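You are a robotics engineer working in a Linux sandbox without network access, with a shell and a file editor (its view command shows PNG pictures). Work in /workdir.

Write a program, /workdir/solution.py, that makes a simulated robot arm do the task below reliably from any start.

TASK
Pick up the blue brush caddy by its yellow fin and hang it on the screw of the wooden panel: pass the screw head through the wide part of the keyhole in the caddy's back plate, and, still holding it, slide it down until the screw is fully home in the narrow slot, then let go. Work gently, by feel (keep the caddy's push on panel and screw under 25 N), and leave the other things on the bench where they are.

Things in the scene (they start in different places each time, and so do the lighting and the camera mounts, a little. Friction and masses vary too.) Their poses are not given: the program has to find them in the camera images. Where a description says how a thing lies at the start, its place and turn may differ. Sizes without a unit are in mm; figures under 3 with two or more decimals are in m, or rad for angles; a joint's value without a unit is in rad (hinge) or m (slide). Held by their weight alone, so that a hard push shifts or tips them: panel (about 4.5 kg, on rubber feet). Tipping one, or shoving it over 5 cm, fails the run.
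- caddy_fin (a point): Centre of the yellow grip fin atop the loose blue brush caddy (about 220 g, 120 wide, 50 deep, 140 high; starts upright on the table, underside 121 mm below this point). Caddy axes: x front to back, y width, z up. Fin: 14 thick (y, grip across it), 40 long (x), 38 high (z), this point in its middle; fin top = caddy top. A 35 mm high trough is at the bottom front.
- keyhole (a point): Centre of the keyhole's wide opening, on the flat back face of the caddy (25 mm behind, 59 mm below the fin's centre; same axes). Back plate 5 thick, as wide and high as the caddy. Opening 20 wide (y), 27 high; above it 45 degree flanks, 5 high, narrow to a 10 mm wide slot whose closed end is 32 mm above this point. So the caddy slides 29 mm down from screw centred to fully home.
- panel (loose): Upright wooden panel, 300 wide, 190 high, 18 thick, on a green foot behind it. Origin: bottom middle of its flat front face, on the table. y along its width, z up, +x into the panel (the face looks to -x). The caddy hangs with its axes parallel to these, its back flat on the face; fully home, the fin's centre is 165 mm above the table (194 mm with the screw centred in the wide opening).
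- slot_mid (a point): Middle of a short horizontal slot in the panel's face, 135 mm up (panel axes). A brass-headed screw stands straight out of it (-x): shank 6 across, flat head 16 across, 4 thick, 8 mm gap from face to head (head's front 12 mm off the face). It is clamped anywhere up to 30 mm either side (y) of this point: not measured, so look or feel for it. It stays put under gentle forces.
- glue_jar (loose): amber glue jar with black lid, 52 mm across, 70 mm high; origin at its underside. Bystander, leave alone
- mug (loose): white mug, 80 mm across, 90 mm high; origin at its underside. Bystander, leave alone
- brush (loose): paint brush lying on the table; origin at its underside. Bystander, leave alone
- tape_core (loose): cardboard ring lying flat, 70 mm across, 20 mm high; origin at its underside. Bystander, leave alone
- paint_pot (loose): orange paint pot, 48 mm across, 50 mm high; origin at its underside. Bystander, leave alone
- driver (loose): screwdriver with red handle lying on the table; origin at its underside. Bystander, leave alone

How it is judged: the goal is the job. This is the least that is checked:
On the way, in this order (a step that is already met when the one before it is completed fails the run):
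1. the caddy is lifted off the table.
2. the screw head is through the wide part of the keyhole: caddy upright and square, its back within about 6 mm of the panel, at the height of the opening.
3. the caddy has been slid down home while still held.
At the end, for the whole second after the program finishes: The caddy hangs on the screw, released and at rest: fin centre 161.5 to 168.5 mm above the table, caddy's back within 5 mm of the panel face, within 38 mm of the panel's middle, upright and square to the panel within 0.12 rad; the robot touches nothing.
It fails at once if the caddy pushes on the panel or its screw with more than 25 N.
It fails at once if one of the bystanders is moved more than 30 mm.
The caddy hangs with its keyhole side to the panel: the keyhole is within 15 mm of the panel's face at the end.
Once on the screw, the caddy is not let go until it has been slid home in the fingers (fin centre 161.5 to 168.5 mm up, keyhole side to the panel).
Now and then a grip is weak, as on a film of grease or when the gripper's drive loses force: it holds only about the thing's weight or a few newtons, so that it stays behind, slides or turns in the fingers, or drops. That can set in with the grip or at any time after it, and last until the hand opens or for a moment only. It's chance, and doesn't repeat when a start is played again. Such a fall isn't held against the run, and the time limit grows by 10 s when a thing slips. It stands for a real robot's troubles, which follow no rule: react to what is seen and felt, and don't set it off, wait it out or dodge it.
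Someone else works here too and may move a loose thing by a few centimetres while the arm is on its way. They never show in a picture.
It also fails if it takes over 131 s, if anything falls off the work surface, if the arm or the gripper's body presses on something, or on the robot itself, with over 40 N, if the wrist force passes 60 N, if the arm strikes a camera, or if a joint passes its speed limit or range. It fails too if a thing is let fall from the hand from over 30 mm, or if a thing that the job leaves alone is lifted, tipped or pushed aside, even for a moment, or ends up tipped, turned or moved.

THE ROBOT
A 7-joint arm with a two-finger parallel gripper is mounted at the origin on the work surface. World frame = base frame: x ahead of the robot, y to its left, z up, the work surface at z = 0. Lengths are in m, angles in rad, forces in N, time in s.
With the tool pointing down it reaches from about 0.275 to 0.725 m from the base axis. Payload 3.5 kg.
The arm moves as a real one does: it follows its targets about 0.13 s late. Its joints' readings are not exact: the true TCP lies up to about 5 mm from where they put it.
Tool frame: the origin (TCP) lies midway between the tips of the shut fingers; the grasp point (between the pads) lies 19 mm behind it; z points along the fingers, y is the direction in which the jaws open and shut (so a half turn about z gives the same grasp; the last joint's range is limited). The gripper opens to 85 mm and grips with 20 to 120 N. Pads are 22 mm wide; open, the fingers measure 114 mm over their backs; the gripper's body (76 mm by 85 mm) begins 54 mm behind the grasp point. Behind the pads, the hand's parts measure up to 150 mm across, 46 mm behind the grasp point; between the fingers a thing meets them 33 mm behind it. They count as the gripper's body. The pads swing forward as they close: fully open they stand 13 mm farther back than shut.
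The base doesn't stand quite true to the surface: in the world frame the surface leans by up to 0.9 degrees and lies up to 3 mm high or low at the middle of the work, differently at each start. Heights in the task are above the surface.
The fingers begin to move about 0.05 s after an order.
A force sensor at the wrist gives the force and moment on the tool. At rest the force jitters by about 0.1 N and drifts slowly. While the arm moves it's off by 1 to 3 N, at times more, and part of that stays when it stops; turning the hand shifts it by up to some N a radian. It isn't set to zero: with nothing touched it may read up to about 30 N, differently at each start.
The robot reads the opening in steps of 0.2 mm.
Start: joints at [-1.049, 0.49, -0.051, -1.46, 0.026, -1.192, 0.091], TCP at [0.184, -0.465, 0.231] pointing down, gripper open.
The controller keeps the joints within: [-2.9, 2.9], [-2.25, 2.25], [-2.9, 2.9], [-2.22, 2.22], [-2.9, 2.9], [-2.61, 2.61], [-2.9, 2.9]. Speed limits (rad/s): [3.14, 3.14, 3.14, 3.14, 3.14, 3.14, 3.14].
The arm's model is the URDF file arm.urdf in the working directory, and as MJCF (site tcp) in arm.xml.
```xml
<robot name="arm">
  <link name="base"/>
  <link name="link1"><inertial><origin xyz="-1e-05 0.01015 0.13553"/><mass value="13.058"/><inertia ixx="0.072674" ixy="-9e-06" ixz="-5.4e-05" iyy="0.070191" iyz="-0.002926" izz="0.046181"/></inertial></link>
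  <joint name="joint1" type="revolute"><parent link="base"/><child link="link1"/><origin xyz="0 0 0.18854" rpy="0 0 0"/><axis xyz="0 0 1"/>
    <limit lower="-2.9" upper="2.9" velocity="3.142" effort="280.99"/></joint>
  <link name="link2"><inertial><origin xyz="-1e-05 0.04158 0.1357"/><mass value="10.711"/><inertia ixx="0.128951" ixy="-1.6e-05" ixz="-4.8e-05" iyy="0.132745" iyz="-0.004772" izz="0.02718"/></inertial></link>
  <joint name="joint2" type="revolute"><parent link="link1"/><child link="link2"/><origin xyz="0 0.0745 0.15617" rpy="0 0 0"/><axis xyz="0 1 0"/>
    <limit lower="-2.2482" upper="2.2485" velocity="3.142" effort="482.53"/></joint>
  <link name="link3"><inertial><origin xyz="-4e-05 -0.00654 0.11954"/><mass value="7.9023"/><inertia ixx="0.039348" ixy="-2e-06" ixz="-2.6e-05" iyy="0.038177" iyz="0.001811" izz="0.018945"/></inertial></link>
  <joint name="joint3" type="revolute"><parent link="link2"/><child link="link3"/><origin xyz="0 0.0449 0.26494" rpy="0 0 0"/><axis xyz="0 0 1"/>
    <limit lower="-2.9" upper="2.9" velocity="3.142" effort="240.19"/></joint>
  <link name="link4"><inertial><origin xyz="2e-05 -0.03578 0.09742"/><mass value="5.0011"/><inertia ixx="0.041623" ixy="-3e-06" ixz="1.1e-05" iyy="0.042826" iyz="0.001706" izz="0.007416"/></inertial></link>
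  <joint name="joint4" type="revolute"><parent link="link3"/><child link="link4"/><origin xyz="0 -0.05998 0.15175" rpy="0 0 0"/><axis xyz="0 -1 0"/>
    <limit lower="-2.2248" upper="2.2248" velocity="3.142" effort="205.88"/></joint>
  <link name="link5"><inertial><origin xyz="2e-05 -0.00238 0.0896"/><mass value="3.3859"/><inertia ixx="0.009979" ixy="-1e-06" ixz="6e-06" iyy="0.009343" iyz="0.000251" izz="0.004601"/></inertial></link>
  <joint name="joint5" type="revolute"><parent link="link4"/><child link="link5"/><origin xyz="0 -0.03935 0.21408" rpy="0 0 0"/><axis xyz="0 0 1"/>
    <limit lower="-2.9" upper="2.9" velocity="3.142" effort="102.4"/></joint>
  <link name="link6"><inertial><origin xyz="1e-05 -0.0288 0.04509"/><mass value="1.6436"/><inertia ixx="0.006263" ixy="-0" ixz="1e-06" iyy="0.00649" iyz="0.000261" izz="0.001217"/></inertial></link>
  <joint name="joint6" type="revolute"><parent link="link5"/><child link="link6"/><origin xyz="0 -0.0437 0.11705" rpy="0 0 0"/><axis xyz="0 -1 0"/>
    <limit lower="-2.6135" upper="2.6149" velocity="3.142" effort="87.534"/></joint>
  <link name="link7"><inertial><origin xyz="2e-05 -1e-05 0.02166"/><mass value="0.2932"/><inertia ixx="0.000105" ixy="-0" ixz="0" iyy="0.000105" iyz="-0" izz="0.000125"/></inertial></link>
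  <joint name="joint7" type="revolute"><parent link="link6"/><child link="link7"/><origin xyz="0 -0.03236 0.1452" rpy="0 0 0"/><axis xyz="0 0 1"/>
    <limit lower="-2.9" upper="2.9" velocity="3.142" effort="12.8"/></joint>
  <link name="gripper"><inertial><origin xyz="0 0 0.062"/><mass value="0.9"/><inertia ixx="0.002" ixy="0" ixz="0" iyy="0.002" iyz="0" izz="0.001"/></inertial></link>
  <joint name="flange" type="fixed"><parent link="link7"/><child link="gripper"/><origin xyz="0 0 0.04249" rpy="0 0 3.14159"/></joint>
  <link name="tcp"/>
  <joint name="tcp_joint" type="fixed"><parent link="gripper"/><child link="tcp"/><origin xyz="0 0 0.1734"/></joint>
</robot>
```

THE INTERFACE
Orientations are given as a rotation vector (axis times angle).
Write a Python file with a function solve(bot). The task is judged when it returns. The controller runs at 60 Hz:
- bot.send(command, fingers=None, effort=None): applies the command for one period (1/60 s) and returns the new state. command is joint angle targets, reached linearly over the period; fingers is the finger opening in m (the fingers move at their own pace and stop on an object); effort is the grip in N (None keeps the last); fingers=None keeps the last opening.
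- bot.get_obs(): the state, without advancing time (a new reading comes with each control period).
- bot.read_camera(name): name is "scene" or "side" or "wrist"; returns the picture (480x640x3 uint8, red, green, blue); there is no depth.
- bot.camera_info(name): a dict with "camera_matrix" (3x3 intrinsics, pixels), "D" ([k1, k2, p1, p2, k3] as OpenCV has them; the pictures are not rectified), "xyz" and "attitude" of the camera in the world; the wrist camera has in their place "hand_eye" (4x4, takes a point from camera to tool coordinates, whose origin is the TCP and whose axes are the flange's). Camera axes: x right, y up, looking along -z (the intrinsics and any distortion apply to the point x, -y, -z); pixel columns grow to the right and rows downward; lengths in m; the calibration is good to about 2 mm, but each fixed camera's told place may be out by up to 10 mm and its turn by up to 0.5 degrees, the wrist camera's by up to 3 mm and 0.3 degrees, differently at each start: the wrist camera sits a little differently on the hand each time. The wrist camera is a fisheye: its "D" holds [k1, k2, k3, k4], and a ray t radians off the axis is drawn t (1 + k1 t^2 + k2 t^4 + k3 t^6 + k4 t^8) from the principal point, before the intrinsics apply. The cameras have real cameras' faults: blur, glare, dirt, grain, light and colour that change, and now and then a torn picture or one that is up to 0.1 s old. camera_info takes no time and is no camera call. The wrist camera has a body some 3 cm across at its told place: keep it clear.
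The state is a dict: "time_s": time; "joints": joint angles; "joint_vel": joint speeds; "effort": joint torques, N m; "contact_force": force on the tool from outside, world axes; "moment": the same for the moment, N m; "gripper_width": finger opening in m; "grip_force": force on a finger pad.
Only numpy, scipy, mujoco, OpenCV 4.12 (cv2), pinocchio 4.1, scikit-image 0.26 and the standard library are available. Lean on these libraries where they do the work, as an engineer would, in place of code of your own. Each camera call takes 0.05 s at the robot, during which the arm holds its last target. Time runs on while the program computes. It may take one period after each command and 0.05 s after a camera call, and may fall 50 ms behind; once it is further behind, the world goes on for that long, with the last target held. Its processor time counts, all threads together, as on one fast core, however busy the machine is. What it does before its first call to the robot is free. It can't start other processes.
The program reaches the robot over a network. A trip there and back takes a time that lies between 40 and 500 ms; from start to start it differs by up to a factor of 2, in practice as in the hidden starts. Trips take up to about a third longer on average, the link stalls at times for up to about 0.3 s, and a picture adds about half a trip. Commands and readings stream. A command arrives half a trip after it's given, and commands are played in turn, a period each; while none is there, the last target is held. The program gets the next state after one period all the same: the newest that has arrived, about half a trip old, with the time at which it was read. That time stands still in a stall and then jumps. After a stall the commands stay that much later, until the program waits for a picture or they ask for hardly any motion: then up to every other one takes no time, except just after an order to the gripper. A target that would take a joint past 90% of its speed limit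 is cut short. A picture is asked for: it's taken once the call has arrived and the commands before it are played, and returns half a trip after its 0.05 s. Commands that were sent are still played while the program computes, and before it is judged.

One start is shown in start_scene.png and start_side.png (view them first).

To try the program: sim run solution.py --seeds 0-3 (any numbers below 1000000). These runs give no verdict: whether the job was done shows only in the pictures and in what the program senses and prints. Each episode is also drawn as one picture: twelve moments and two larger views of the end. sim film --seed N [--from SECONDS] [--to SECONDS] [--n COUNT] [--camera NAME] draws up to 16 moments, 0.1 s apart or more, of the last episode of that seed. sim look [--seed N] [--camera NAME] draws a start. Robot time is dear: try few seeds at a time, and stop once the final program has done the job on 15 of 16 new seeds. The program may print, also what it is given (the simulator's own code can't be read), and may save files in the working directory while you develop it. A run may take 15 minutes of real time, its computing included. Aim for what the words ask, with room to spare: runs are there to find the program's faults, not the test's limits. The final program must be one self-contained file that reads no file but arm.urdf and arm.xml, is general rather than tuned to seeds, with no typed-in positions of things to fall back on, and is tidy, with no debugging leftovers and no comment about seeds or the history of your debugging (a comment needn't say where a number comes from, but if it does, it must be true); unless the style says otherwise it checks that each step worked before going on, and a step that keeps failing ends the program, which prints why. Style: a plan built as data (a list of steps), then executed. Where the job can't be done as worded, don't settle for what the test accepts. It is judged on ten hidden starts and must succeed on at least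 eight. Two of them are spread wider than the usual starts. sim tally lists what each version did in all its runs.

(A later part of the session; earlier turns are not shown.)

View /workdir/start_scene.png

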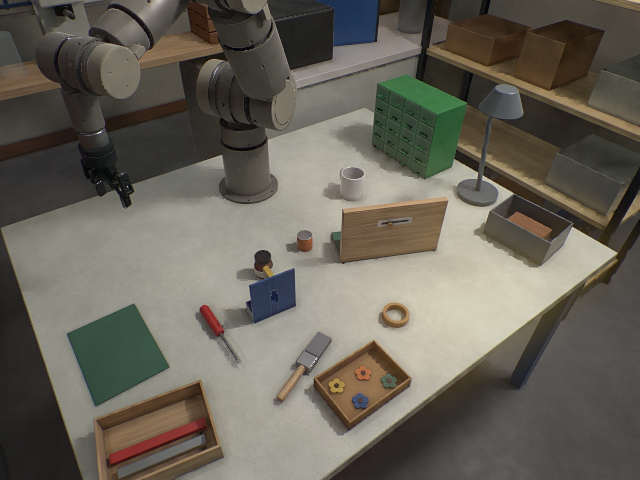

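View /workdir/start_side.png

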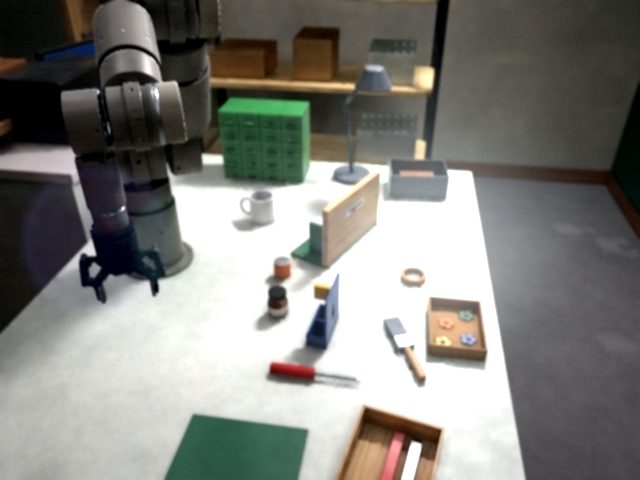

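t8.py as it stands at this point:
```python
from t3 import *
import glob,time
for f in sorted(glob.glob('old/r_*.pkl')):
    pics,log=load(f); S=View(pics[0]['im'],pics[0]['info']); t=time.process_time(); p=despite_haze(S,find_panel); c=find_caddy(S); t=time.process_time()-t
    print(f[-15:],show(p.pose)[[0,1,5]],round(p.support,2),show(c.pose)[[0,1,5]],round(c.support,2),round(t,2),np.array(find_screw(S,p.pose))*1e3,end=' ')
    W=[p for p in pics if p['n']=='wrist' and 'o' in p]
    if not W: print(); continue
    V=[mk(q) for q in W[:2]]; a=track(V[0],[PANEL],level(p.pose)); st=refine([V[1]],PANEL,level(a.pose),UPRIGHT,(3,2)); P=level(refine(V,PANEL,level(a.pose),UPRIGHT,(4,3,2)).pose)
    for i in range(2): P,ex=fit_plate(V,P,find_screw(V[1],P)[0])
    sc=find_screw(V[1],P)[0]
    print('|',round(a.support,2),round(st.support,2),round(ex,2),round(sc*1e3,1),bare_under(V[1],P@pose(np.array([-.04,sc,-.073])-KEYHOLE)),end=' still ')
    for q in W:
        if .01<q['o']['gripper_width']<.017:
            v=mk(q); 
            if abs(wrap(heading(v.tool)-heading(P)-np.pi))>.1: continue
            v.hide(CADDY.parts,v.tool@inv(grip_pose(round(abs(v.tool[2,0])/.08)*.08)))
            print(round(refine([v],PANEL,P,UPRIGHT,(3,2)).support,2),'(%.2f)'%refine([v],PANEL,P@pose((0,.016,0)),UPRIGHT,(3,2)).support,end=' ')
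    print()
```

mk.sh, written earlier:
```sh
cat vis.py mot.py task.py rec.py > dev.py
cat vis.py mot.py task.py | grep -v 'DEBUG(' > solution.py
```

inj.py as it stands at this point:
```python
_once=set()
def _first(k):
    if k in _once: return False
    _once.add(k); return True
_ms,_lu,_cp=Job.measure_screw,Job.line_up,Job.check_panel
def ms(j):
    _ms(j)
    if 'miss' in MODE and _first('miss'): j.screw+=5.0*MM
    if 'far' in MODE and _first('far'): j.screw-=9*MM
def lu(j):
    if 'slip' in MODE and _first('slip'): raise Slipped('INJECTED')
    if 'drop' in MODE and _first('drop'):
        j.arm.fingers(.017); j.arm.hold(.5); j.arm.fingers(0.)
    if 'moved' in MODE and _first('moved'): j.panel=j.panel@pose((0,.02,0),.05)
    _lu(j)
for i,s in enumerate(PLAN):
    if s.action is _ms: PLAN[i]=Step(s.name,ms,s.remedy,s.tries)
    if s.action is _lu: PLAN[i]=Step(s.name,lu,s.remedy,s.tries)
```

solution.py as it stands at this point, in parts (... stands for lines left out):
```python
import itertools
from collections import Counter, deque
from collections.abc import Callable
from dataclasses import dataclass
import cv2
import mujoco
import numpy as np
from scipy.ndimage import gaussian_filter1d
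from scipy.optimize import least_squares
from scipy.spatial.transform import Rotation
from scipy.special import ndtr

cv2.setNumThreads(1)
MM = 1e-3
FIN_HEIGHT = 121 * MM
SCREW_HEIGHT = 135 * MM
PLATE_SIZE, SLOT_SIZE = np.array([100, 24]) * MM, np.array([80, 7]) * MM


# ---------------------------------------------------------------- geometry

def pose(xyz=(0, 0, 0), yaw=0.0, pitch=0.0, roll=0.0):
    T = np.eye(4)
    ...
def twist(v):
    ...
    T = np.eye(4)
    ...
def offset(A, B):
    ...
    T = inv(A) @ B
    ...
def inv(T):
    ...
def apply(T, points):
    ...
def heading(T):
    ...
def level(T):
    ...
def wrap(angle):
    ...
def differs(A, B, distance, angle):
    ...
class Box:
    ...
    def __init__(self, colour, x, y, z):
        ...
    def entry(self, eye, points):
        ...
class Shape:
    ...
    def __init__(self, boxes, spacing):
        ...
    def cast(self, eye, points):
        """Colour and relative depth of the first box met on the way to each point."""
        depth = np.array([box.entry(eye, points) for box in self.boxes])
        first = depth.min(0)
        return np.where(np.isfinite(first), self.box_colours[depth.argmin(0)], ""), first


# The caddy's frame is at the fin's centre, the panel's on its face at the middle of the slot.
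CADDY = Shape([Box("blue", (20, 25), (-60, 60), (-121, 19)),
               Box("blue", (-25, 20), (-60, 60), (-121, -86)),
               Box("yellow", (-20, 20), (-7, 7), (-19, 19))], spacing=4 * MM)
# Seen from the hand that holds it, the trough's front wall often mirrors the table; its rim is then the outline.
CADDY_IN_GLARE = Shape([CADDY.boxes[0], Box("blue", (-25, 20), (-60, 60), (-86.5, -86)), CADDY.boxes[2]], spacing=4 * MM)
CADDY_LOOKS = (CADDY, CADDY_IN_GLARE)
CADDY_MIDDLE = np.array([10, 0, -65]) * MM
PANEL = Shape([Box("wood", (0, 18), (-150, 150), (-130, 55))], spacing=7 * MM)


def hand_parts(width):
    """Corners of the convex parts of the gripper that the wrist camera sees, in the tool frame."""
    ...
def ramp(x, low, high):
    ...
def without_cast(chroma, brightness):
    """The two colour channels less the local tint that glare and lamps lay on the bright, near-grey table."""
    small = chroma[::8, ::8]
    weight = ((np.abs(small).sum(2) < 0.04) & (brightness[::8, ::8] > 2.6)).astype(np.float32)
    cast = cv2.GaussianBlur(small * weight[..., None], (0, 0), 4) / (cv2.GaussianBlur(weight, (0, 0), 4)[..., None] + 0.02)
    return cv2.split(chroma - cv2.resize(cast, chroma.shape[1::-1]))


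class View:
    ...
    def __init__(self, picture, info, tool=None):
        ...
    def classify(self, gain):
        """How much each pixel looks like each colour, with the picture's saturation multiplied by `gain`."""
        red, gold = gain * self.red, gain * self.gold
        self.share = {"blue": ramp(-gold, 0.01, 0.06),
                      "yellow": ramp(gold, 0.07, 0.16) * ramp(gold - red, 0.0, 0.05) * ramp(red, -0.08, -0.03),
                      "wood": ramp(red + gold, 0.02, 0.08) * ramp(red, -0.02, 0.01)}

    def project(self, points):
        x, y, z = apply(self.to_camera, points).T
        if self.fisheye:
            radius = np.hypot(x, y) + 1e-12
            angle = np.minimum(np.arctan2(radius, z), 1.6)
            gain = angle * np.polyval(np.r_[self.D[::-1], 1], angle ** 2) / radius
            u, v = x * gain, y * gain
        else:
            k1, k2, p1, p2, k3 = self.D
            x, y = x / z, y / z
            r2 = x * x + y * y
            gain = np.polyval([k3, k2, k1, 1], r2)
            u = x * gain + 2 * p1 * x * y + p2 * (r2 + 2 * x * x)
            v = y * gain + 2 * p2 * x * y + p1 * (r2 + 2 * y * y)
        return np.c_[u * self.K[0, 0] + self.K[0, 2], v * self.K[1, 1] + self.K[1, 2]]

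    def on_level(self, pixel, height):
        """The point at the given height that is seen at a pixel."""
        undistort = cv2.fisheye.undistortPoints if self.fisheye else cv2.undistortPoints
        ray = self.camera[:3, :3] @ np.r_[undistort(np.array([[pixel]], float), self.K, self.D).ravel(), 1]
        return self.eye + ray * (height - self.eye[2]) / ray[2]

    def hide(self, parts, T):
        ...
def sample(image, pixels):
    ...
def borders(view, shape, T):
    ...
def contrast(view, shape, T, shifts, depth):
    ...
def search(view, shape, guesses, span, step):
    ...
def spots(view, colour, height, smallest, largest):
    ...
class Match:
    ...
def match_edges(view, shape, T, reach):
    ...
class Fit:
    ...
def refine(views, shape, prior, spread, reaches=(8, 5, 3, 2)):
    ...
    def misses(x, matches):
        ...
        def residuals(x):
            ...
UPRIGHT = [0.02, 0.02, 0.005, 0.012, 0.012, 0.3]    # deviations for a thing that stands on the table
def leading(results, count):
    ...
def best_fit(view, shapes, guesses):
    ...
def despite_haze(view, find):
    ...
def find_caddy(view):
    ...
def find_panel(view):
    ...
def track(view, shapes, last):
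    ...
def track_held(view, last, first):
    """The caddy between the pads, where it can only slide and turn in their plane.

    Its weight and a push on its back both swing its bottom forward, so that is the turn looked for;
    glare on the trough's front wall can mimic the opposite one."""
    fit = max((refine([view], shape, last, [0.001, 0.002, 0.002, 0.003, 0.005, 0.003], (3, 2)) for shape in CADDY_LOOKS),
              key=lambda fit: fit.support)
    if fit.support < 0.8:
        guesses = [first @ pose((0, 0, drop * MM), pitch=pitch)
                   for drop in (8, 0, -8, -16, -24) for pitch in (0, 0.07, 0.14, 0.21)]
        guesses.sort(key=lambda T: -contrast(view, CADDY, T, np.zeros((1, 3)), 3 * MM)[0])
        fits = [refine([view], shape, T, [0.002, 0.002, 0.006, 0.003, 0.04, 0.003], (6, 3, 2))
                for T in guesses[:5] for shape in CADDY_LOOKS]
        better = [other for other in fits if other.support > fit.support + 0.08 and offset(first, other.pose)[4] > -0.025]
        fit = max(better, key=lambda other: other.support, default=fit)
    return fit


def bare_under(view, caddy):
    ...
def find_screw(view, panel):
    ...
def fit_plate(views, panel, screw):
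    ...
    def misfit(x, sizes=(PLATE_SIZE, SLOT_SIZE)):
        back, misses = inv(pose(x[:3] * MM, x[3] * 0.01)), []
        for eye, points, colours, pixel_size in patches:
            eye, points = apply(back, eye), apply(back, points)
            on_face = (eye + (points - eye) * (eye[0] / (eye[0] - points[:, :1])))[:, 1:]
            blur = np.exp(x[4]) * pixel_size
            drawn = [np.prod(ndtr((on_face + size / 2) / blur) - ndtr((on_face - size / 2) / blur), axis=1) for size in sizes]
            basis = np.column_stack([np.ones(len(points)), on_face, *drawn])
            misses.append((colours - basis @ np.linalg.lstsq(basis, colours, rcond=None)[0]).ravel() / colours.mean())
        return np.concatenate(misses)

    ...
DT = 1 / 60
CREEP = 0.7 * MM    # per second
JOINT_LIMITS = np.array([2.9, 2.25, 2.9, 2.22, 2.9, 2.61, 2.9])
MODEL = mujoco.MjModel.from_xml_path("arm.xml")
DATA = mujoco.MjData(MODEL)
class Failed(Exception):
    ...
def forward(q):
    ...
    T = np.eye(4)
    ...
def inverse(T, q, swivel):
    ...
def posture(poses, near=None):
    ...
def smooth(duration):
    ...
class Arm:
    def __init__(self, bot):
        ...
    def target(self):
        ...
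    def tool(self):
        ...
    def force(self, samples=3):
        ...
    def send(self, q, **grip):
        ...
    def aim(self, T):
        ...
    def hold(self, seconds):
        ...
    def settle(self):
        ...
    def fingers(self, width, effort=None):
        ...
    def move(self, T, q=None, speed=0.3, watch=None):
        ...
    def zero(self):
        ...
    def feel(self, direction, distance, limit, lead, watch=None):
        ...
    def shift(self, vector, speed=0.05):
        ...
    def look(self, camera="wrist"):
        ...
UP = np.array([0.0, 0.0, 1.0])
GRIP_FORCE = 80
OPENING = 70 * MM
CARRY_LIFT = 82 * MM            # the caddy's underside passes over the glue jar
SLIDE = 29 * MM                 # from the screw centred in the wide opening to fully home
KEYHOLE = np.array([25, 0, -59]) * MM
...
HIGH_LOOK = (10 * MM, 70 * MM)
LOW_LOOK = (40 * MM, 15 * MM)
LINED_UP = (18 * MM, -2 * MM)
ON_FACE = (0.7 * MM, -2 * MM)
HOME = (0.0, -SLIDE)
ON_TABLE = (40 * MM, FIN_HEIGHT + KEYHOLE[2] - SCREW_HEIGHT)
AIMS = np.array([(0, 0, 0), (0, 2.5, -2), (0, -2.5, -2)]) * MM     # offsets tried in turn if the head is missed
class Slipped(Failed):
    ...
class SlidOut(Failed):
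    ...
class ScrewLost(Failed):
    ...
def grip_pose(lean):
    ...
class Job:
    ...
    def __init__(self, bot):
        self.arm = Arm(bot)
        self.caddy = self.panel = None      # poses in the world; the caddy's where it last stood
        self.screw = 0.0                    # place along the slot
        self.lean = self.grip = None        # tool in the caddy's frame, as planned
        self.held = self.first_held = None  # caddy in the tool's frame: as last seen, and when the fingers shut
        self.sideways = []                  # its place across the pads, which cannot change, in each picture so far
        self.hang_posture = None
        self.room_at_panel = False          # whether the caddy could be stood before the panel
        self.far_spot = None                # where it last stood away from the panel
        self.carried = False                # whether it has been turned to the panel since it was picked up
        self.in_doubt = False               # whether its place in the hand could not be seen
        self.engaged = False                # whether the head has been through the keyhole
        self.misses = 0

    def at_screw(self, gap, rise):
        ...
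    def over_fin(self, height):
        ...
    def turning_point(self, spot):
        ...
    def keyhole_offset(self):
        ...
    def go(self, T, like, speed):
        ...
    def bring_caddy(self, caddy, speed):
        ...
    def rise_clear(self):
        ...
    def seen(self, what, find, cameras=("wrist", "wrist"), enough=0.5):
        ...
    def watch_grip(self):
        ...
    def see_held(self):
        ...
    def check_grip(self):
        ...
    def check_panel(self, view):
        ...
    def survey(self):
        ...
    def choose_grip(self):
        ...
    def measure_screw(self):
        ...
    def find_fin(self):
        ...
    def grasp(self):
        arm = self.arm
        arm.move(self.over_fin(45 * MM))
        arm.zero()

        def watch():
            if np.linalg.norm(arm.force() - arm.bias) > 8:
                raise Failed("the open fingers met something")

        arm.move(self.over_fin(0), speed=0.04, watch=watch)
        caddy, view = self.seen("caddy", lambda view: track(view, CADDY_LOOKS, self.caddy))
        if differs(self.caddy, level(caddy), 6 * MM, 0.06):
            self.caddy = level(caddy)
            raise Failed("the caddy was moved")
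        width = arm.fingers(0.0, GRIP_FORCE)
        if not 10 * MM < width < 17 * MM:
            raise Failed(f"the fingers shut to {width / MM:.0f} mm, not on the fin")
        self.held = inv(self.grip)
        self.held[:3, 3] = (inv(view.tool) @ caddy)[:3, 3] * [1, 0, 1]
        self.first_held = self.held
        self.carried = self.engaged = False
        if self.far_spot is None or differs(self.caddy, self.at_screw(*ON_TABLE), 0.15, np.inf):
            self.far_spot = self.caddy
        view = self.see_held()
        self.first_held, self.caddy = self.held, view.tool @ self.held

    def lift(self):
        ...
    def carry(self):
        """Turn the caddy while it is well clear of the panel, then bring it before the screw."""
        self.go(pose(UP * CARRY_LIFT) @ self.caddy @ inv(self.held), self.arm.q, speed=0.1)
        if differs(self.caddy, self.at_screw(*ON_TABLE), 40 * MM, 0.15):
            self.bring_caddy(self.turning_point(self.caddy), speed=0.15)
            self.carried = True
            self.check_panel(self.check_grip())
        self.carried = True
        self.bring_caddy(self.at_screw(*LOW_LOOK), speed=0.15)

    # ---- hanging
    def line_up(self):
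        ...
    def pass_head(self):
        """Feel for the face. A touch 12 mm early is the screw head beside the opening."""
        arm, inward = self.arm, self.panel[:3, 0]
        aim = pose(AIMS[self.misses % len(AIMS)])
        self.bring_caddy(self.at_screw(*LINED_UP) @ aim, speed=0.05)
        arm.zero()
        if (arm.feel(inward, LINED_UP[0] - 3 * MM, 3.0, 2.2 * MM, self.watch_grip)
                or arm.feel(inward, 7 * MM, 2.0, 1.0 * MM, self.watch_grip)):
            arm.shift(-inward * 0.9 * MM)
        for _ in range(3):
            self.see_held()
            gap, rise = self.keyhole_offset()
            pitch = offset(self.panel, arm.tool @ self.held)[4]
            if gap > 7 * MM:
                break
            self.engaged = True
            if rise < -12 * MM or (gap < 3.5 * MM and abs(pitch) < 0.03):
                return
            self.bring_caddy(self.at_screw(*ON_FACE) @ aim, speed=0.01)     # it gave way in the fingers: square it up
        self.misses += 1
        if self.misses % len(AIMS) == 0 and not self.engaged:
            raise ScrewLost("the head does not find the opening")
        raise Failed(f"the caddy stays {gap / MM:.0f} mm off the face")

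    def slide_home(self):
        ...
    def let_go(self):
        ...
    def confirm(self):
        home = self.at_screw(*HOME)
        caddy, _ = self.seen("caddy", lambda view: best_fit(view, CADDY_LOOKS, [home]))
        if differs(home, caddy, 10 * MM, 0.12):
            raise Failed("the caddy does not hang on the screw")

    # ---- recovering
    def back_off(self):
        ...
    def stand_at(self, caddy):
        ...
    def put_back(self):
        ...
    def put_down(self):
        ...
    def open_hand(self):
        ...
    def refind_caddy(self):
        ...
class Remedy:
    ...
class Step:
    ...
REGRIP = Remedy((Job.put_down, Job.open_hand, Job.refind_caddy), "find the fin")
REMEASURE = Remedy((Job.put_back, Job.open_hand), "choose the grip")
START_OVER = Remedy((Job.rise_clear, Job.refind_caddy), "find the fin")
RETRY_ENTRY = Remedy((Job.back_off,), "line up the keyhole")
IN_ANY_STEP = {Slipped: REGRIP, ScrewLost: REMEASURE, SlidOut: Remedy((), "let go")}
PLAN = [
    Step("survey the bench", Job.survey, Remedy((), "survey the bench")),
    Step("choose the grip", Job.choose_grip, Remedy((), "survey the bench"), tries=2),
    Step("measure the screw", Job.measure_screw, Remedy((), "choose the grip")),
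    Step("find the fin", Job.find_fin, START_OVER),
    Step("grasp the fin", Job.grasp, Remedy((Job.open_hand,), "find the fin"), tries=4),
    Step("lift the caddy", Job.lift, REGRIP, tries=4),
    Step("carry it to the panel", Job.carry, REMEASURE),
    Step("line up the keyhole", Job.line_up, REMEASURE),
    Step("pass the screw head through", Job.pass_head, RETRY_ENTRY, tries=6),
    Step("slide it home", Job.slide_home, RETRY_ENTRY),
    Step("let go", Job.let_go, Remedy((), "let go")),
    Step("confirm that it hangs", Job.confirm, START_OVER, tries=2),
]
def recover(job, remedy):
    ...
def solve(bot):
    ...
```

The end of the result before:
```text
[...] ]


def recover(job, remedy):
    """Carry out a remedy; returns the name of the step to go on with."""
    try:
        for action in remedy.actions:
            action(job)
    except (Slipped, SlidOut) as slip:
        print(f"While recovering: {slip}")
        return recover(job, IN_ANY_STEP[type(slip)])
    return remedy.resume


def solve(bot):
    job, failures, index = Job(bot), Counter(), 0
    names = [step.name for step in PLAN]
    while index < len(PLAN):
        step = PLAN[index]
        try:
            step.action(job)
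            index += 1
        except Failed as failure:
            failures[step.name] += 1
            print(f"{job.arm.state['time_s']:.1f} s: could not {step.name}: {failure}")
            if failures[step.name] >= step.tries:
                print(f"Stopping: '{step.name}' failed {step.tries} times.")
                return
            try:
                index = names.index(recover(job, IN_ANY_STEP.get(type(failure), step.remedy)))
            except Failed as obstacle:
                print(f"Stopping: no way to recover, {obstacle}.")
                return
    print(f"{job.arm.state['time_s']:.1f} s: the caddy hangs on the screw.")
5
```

```bash
cd /workdir; python - <<'E'
def rep(s,a,b,n=1):
    assert s.count(a)>=1,a
    return s.replace(a,b)
s=open('vis.py').read()
s='''"""Hang the brush caddy on the panel's screw by its keyhole.

Caddy and panel are found by fitting box models to their outlines: roughly with the fixed cameras, finely
with the wrist camera. Screw and held caddy are measured by the same camera in the same posture, so that
the errors of arm and camera cancel. The last millimetres, in and down, are felt. PLAN lists the steps.
"""
'''+s
a=s.index("        x, y, z = apply(self.to_camera, points).T"); b=s.index("    def on_level")
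s=s[:a]+'''        local = apply(self.to_camera, points)
        if self.fisheye:
            return cv2.fisheye.distortPoints((local[:, :2] / np.maximum(local[:, 2:], MM))[None], self.K, self.D)[0]
        return cv2.projectPoints(local, np.zeros(3), np.zeros(3), self.K, self.D)[0][:, 0]

'''+s[b:]
s=rep(s,"    def project(self, points):\n","    def project(self, points):\n        if not len(points):\n            return np.zeros((0, 2))\n")
s=rep(s,'''# Seen from the hand that holds it, the trough's front wall often mirrors the table; its rim is then the outline.
CADDY_IN_GLARE = Shape([CADDY.boxes[0], Box("blue", (-25, 20), (-60, 60), (-86.5, -86)), CADDY.boxes[2]], spacing=4 * MM)
''','''# Seen from above, the trough's front wall often mirrors the table; its rim is then the outline.
CADDY_IN_GLARE = Shape([CADDY.boxes[0], Box("blue", (-25, 20), (-60, 60), (-86.5, -86)), CADDY.boxes[2]],
                       spacing=4 * MM)
''')
s=rep(s,'''    cast = cv2.GaussianBlur(small * weight[..., None], (0, 0), 4) / (cv2.GaussianBlur(weight, (0, 0), 4)[..., None] + 0.02)
''','''    cast = cv2.GaussianBlur(small * weight[..., None], (0, 0), 4)
    cast /= cv2.GaussianBlur(weight, (0, 0), 4)[..., None] + 0.02
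''')
s=rep(s,'''        better = [other for other in fits if other.support > fit.support + 0.08 and offset(first, other.pose)[4] > -0.025]
''','''        better = [other for other in fits
                  if other.support > fit.support + 0.08 and offset(first, other.pose)[4] > -0.025]
''')
s=rep(s,'''for size in sizes]''','''
                     for size in sizes]''').replace("axis=1) \n","axis=1)\n")
s=rep(s,"PLATE_SIZE, SLOT_SIZE = np.array([100, 24]) * MM, np.array([80, 7]) * MM","PLATE_SIZE, SLOT_SIZE = np.array([100, 24]) * MM, np.array([80, 7]) * MM     # as measured in pictures")
open('vis.py','w').write(s)
s=open('task.py').read()
s=rep(s,'''                raise Failed("the open fingers met something")''','''                arm.move(self.over_fin(45 * MM))
                raise Failed("the open fingers met something")''')
s=rep(s,'''        if differs(self.caddy, self.at_screw(*ON_TABLE), 40 * MM, 0.15):
            self.bring_caddy(self.turning_point(self.caddy), speed=0.15)
            self.carried = True
            self.check_panel(self.check_grip())
        self.carried = True
''','''        self.carried = True
        if differs(self.caddy, self.at_screw(*ON_TABLE), 40 * MM, 0.15):
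            self.bring_caddy(self.turning_point(self.caddy), speed=0.15)
            self.check_panel(self.check_grip())
''')
s=rep(s,"# whether it has been turned to the panel since it was picked up","# whether it has left the spot where it was picked up")
s=rep(s,'''            raise Failed("the caddy does not hang on the screw")
''','''            raise Failed("the caddy does not hang on the screw")
        print(f"The caddy is seen {np.linalg.norm(offset(home, caddy)[:3]) / MM:.1f} mm from its place on the screw.")
''')
s=rep(s,'''            self.bring_caddy(self.at_screw(*ON_FACE) @ aim, speed=0.01)     # it gave way in the fingers: square it up''','''            self.bring_caddy(self.at_screw(*ON_FACE) @ aim, speed=0.01)     # square it up if it gave way''')
open('task.py','w').write(s)
s=open('inj.py').read()
s=s.replace("j.screw+=5.0*MM","j.screw+=4.2*MM")+'''
_ph,_sh=Job.pass_head,Job.slide_home
def ph(j):
    if 'tilt' in MODE and _first('tilt'): j.held=j.held@pose(KEYHOLE,pitch=-.07)@pose(-KEYHOLE)
    _ph(j)
def sh(j):
    if 'jam' in MODE and _first('jam'): j.arm.shift(-j.panel[:3,0]*5.5*MM); j.arm.settle()
    _sh(j)
for i,s in enumerate(PLAN):
    if s.action is _ph: PLAN[i]=Step(s.name,ph,s.remedy,s.tries)
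    if s.action is _sh: PLAN[i]=Step(s.name,sh,s.remedy,s.tries)
'''
open('inj.py','w').write(s)
E
sh mk.sh; awk 'length>120' solution.py; OMP_NUM_THREADS=1 python t8.py | sed 's/(0\...)//g' | cut -c1-140 | head -5
(cat dev.py; echo "MODE='miss'"; cat inj.py) > dev_a.py; (cat dev.py; echo "MODE='tilt jam'"; cat inj.py) > dev_b.py
sim run dev_a.py --seeds 24 > i1.txt; sim run dev_b.py --seeds 25 > i2.txt;  cat i1.txt i2.txt | grep -v "still panel\|outline\|plate"
```

```text
    fit = max((refine([view], shape, last, [0.001, 0.002, 0.002, 0.003, 0.005, 0.003], (3, 2)) for shape in CADDY_LOOKS),
39446_19045.pkl [525.3 191.4 142.5] 0.97 [ 591.8 -209.8 -139.6] 0.96 0.51 [-25.5  76.3] | 0.95 0.92 0.96 -25.9 True still 0.79  0.87  0.91  
539460_3329.pkl [550.  149.8 135.4] 1.0 [ 668.3 -183.9 -110. ] 0.94 0.49 [ 6.2 57.5] | 0.86 0.96 0.81 5.9 True still 0.93  0.88  0.9  0.88  
69752_12390.pkl [661.3 244.5 165.5] 0.96 [ 639.6 -120.4   61.3] 0.79 0.41 [-9.  31.8] | 0.96 0.85 0.68 -11.1 True still 0.68  0.88  0.89  0.
769795_1928.pkl [547.6 237.3 160.7] 0.84 [615.2 -77.8  -9.1] 1.0 0.68 [25.1 60.7] | 0.93 0.99 0.97 22.2 True still 0.73  0.89  0.87  0.86  0
69808_23773.pkl [470.6 267.8 140.2] 0.99 [ 526.1 -142.3  168.9] 0.87 0.45 [-11.6  47. ] | 0.91 0.9 0.8 -11.7 True still 0.0  0.89  0.96  0.8
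seed 24: ran (67.9 s, 1.51 s of it while the program computed)
  peaks (forces smoothed over 0.04 s; joint_speed as a share of its limit): {'wrist_N': 11.21, 'joint_speed': 0.43}; upsets: ['caddy was moved 35 mm at 10.1 s']
  printed:
    d/r_216324209_15842.pkl
       0.0 panel [480.5 285.  134.6  -0.3  -0.1 149.2] 0.87 0
       0.0 caddy [ 637.2 -210.2  118.9   -0.2   -1.1   66.2] 0.9 0
       0.0 grip 0.00 0.00 [ 0.6  0.6  0.  -1.2 -0.  -1.3  1.1] screw 4.7
       5.5 panel [488.  285.4 138.9  -0.8   0.2 149.1] 0.81 0
       7.6 screw [4.3 4.4] [4.3 6.6]
       7.6 room True
       11.5 caddy [ 606.9 -230.3  113.2   -0.7   -1.9   66.1] 0.94 0
       14.0 caddy [ 607.1 -230.5  118.7   -0.2   -0.5   66.3] 0.93 0
       17.7 caddy [ 607.5 -229.9  117.6   -0.2   -0.3   66.3] 0.92 0
       19.3 held caddy [ 0.2 -3.  -0.5 -0.2 -0.3  0.3] 0.84 79
       20.9 held caddy [-0.7 -2.9  0.4 -0.2 -0.5  0.4] 0.88 78
       25.5 held caddy [-1.  -2.6  0.6 -0.1 -0.6  0.3] 0.85 78
       28.5 held caddy [-0.9 -2.8  1.7 -0.3 -0.6  0.2] 0.84 78
       30.6 held caddy [-1.1 -2.7  1.8 -0.3 -0.6  0.2] 0.84 78
       34.8 held caddy [-1.1 -2.7  1.8 -0.4 -0.7  0.1] 0.84 78
       34.8 pass gap 11.6 rise -1.9 pitch -0.001 F [-0.7  0.   0.4]
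    34.8 s: could not pass the screw head through: the caddy stays 12 mm off the face
       36.7 held caddy [-1.2 -2.6  1.9 -0.4 -0.7  0.1] 0.84 78
       38.2 held caddy [-1.2 -2.6  2.  -0.4 -0.7  0. ] 0.82 78
       42.6 held caddy [-1.2 -2.6  2.  -0.4 -0.7  0. ] 0.82 78
       42.6 pass gap 11.4 rise -4.1 pitch -0.001 F [-0.7 -0.1 -0.1]
    42.6 s: could not pass the screw head through: the caddy stays 11 mm off the face
       44.5 held caddy [-1.3 -2.6  2.1 -0.4 -0.7  0. ] 0.83 78
       46.1 held caddy [-1.3 -2.6  2.1 -0.4 -0.7  0. ] 0.83 78
       53.3 held caddy [-1.2 -2.7  1.7 -0.3 -0.6 -0. ] 0.75 78
       53.3 pass gap -0.5 rise -4.2 pitch 0.004 F [-6.1 -0.6 -1.3]
       62.7 held caddy [-1.1 -2.7  1.4 -0.3 -0.6  0.1] 0.73 80
       62.7 slide True left -2.7 F [ 0.4 -0.7  9.4]
       66.3 caddy [508.7 265.5 170.3   0.   -0.3 149.1] 0.83 0
       66.3 final [-0.5 -2.6 -0.9  0.7 -4.4 -5. ]
    The caddy is seen 2.8 mm from its place on the screw.
    66.3 s: the caddy hangs on the screw.
seed 24 drawn, picture: /workdir/pics/film_30_24.png
1 run
seed 25: ran (69.63 s, 1.01 s of it while the program computed)
  peaks (forces smoothed over 0.04 s; joint_speed as a share of its limit): {'wrist_N': 8.77, 'joint_speed': 0.35}
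  printed:
    d/r_216396665_7723.pkl
       0.0 panel [610.8 205.6 129.9   1.    0.9 144.9] 0.86 0
       0.0 caddy [ 632.6 -237.4  120.1    0.5   -0.5  156.3] 0.99 0
       0.0 grip 0.00 0.06 [ 0.3  0.9  0.3 -0.6 -0.2 -1.7  1.1] screw -28.0
       5.3 panel [609.6 210.2 135.6   0.5  -0.8 144.1] 0.99 0
       7.1 screw [-29.3 -29.4] [5.6 7.2]
       7.1 room True
       10.9 caddy [ 629.  -233.6  120.2    0.5    0.2  156.5] 0.97 0
       12.9 caddy [ 628.5 -233.5  120.4    0.4    0.2  156.4] 0.93 0
       15.8 caddy [ 628.7 -233.9  120.3    0.4    0.   156.4] 0.95 0
       17.3 held caddy [-1.  -2.1  0.7 -0.1 -0.2  0.2] 0.95 79
       18.6 held caddy [-1.3 -2.1  1.4 -0.1 -0.3  0.2] 0.95 78
       22.4 held caddy [-1.4 -2.   1.9 -0.2 -0.3  0.2] 0.93 78
       25.5 held caddy [-1.3 -2.1  1.8 -0.2 -0.2  0.2] 0.94 78
       27.3 held caddy [-1.1 -2.1  1.5 -0.1 -0.2  0.2] 0.94 78
       33.5 held caddy [-0.7 -2.3  0.8 -0.  -0.1  0.3] 0.94 78
       33.5 pass gap 2.0 rise -2.6 pitch 0.073 F [-4.6 -0.1  0. ]
       35.2 held caddy [-0.6 -2.4  0.6 -0.  -0.1  0.3] 0.95 78
       35.2 pass gap 0.2 rise -2.6 pitch -0.001 F [-0.2 -0.1 -0. ]
       41.0 held caddy [-0.7 -2.3  0.9 -0.1 -0.3  0.3] 0.94 80
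       41.0 slide True left 13.0 F [ 0.1 -2.1  8.5]
    41.0 s: could not slide it home: the caddy is not felt to be home, 13 mm above where it should be
       45.9 held caddy [-0.9 -2.3  0.9 -0.1 -0.2  0.3] 0.94 78
       46.9 held caddy [-0.9 -2.2  1.1 -0.1 -0.2  0.3] 0.94 78
       54.3 held caddy [-0.7 -2.3  0.6 -0.1 -0.1  0.4] 0.94 79
       54.3 pass gap -1.8 rise -2.7 pitch 0.001 F [-3.7 -0.1  0.6]
       64.8 held caddy [-0.6 -2.3  0.6 -0.1 -0.2  0.3] 0.94 79
       64.8 slide True left -3.9 F [1.2 1.2 7.5]
       68.1 caddy [647.9 218.8 162.6   0.   -0.8 144.3] 0.87 0
       68.1 final [  0.2  -0.8  -3.8   0.3 -14.6   5.5]
    The caddy is seen 3.9 mm from its place on the screw.
    68.1 s: the caddy hangs on the screw.
seed 25 drawn, picture: /workdir/pics/film_31_25.png
1 run
```

```bash
cd /workdir; python - <<'E'
s=open('vis.py').read()
a='''    fit = max((refine([view], shape, last, [0.001, 0.002, 0.002, 0.003, 0.005, 0.003], (3, 2)) for shape in CADDY_LOOKS),
              key=lambda fit: fit.support)
'''
assert a in s
s=s.replace(a,'''    fits = [refine([view], shape, last, [0.001, 0.002, 0.002, 0.003, 0.005, 0.003], (3, 2)) for shape in CADDY_LOOKS]
    fit = max(fits, key=lambda fit: fit.support)
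''')
open('vis.py','w').write(s)
E
sh mk.sh; grep -n "DEBUG\|seed" solution.py; sim run solution.py --seeds 101-108 | tee f1.txt
```

```text
seed 101: ran (48.28 s, 0.79 s of it while the program computed)
  peaks (forces smoothed over 0.04 s; joint_speed as a share of its limit): {'wrist_N': 8.76, 'joint_speed': 0.36}
  printed:
    The caddy is seen 3.2 mm from its place on the screw.
    46.7 s: the caddy hangs on the screw.
seed 102: ran (54.13 s, 1.12 s of it while the program computed)
  peaks (forces smoothed over 0.04 s; joint_speed as a share of its limit): {'wrist_N': 12.79, 'joint_speed': 0.55}; upsets: ['caddy was moved 26 mm at 10.4 s']
  printed:
    The caddy is seen 2.2 mm from its place on the screw.
    52.4 s: the caddy hangs on the screw.
seed 103: ran (55.65 s, 0.87 s of it while the program computed)
  peaks (forces smoothed over 0.04 s; joint_speed as a share of its limit): {'wrist_N': 15.94, 'joint_speed': 0.54}; upsets: ['caddy was moved 18 mm at 6.8 s']
  printed:
    The caddy is seen 0.3 mm from its place on the screw.
    53.9 s: the caddy hangs on the screw.
seed 104: ran (55.55 s, 0.71 s of it while the program computed)
  peaks (forces smoothed over 0.04 s; joint_speed as a share of its limit): {'wrist_N': 11.99, 'joint_speed': 0.4}
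  printed:
    The caddy is seen 2.8 mm from its place on the screw.
    53.8 s: the caddy hangs on the screw.
seed 105: ran (50.97 s, 1.11 s of it while the program computed)
  peaks (forces smoothed over 0.04 s; joint_speed as a share of its limit): {'wrist_N': 11.8, 'joint_speed': 0.41}; upsets: ['caddy was moved 29 mm at 12.1 s']
  printed:
    The caddy is seen 1.3 mm from its place on the screw.
    49.4 s: the caddy hangs on the screw.
seed 106: ran (50.74 s, 1.23 s of it while the program computed)
  peaks (forces smoothed over 0.04 s; joint_speed as a share of its limit): {'wrist_N': 8.13, 'joint_speed': 0.55}
  printed:
    The caddy is seen 1.4 mm from its place on the screw.
    49.2 s: the caddy hangs on the screw.
seed 107: ran (57.26 s, 1.02 s of it while the program computed)
  peaks (forces smoothed over 0.04 s; joint_speed as a share of its limit): {'wrist_N': 8.59, 'joint_speed': 0.52}
  printed:
    The caddy is seen 1.9 mm from its place on the screw.
    55.6 s: the caddy hangs on the screw.
seed 108: ran (54.94 s, 1.3 s of it while the program computed)
  peaks (forces smoothed over 0.04 s; joint_speed as a share of its limit): {'wrist_N': 11.69, 'joint_speed': 0.43}; upsets: ['caddy was moved 27 mm at 11.0 s']
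  printed:
    The caddy is seen 1.4 mm from its place on the screw.
    53.3 s: the caddy hangs on the screw.
seed 101 drawn, picture: /workdir/pics/film_39_101.png
seed 102 drawn, picture: /workdir/pics/film_39_102.png
seed 103 drawn, picture: /workdir/pics/film_39_103.png
seed 104 drawn, picture: /workdir/pics/film_39_104.png
seed 105 drawn, picture: /workdir/pics/film_39_105.png
seed 106 drawn, picture: /workdir/pics/film_39_106.png
seed 107 drawn, picture: /workdir/pics/film_39_107.png
seed 108 drawn, picture: /workdir/pics/film_39_108.png
8 run
```

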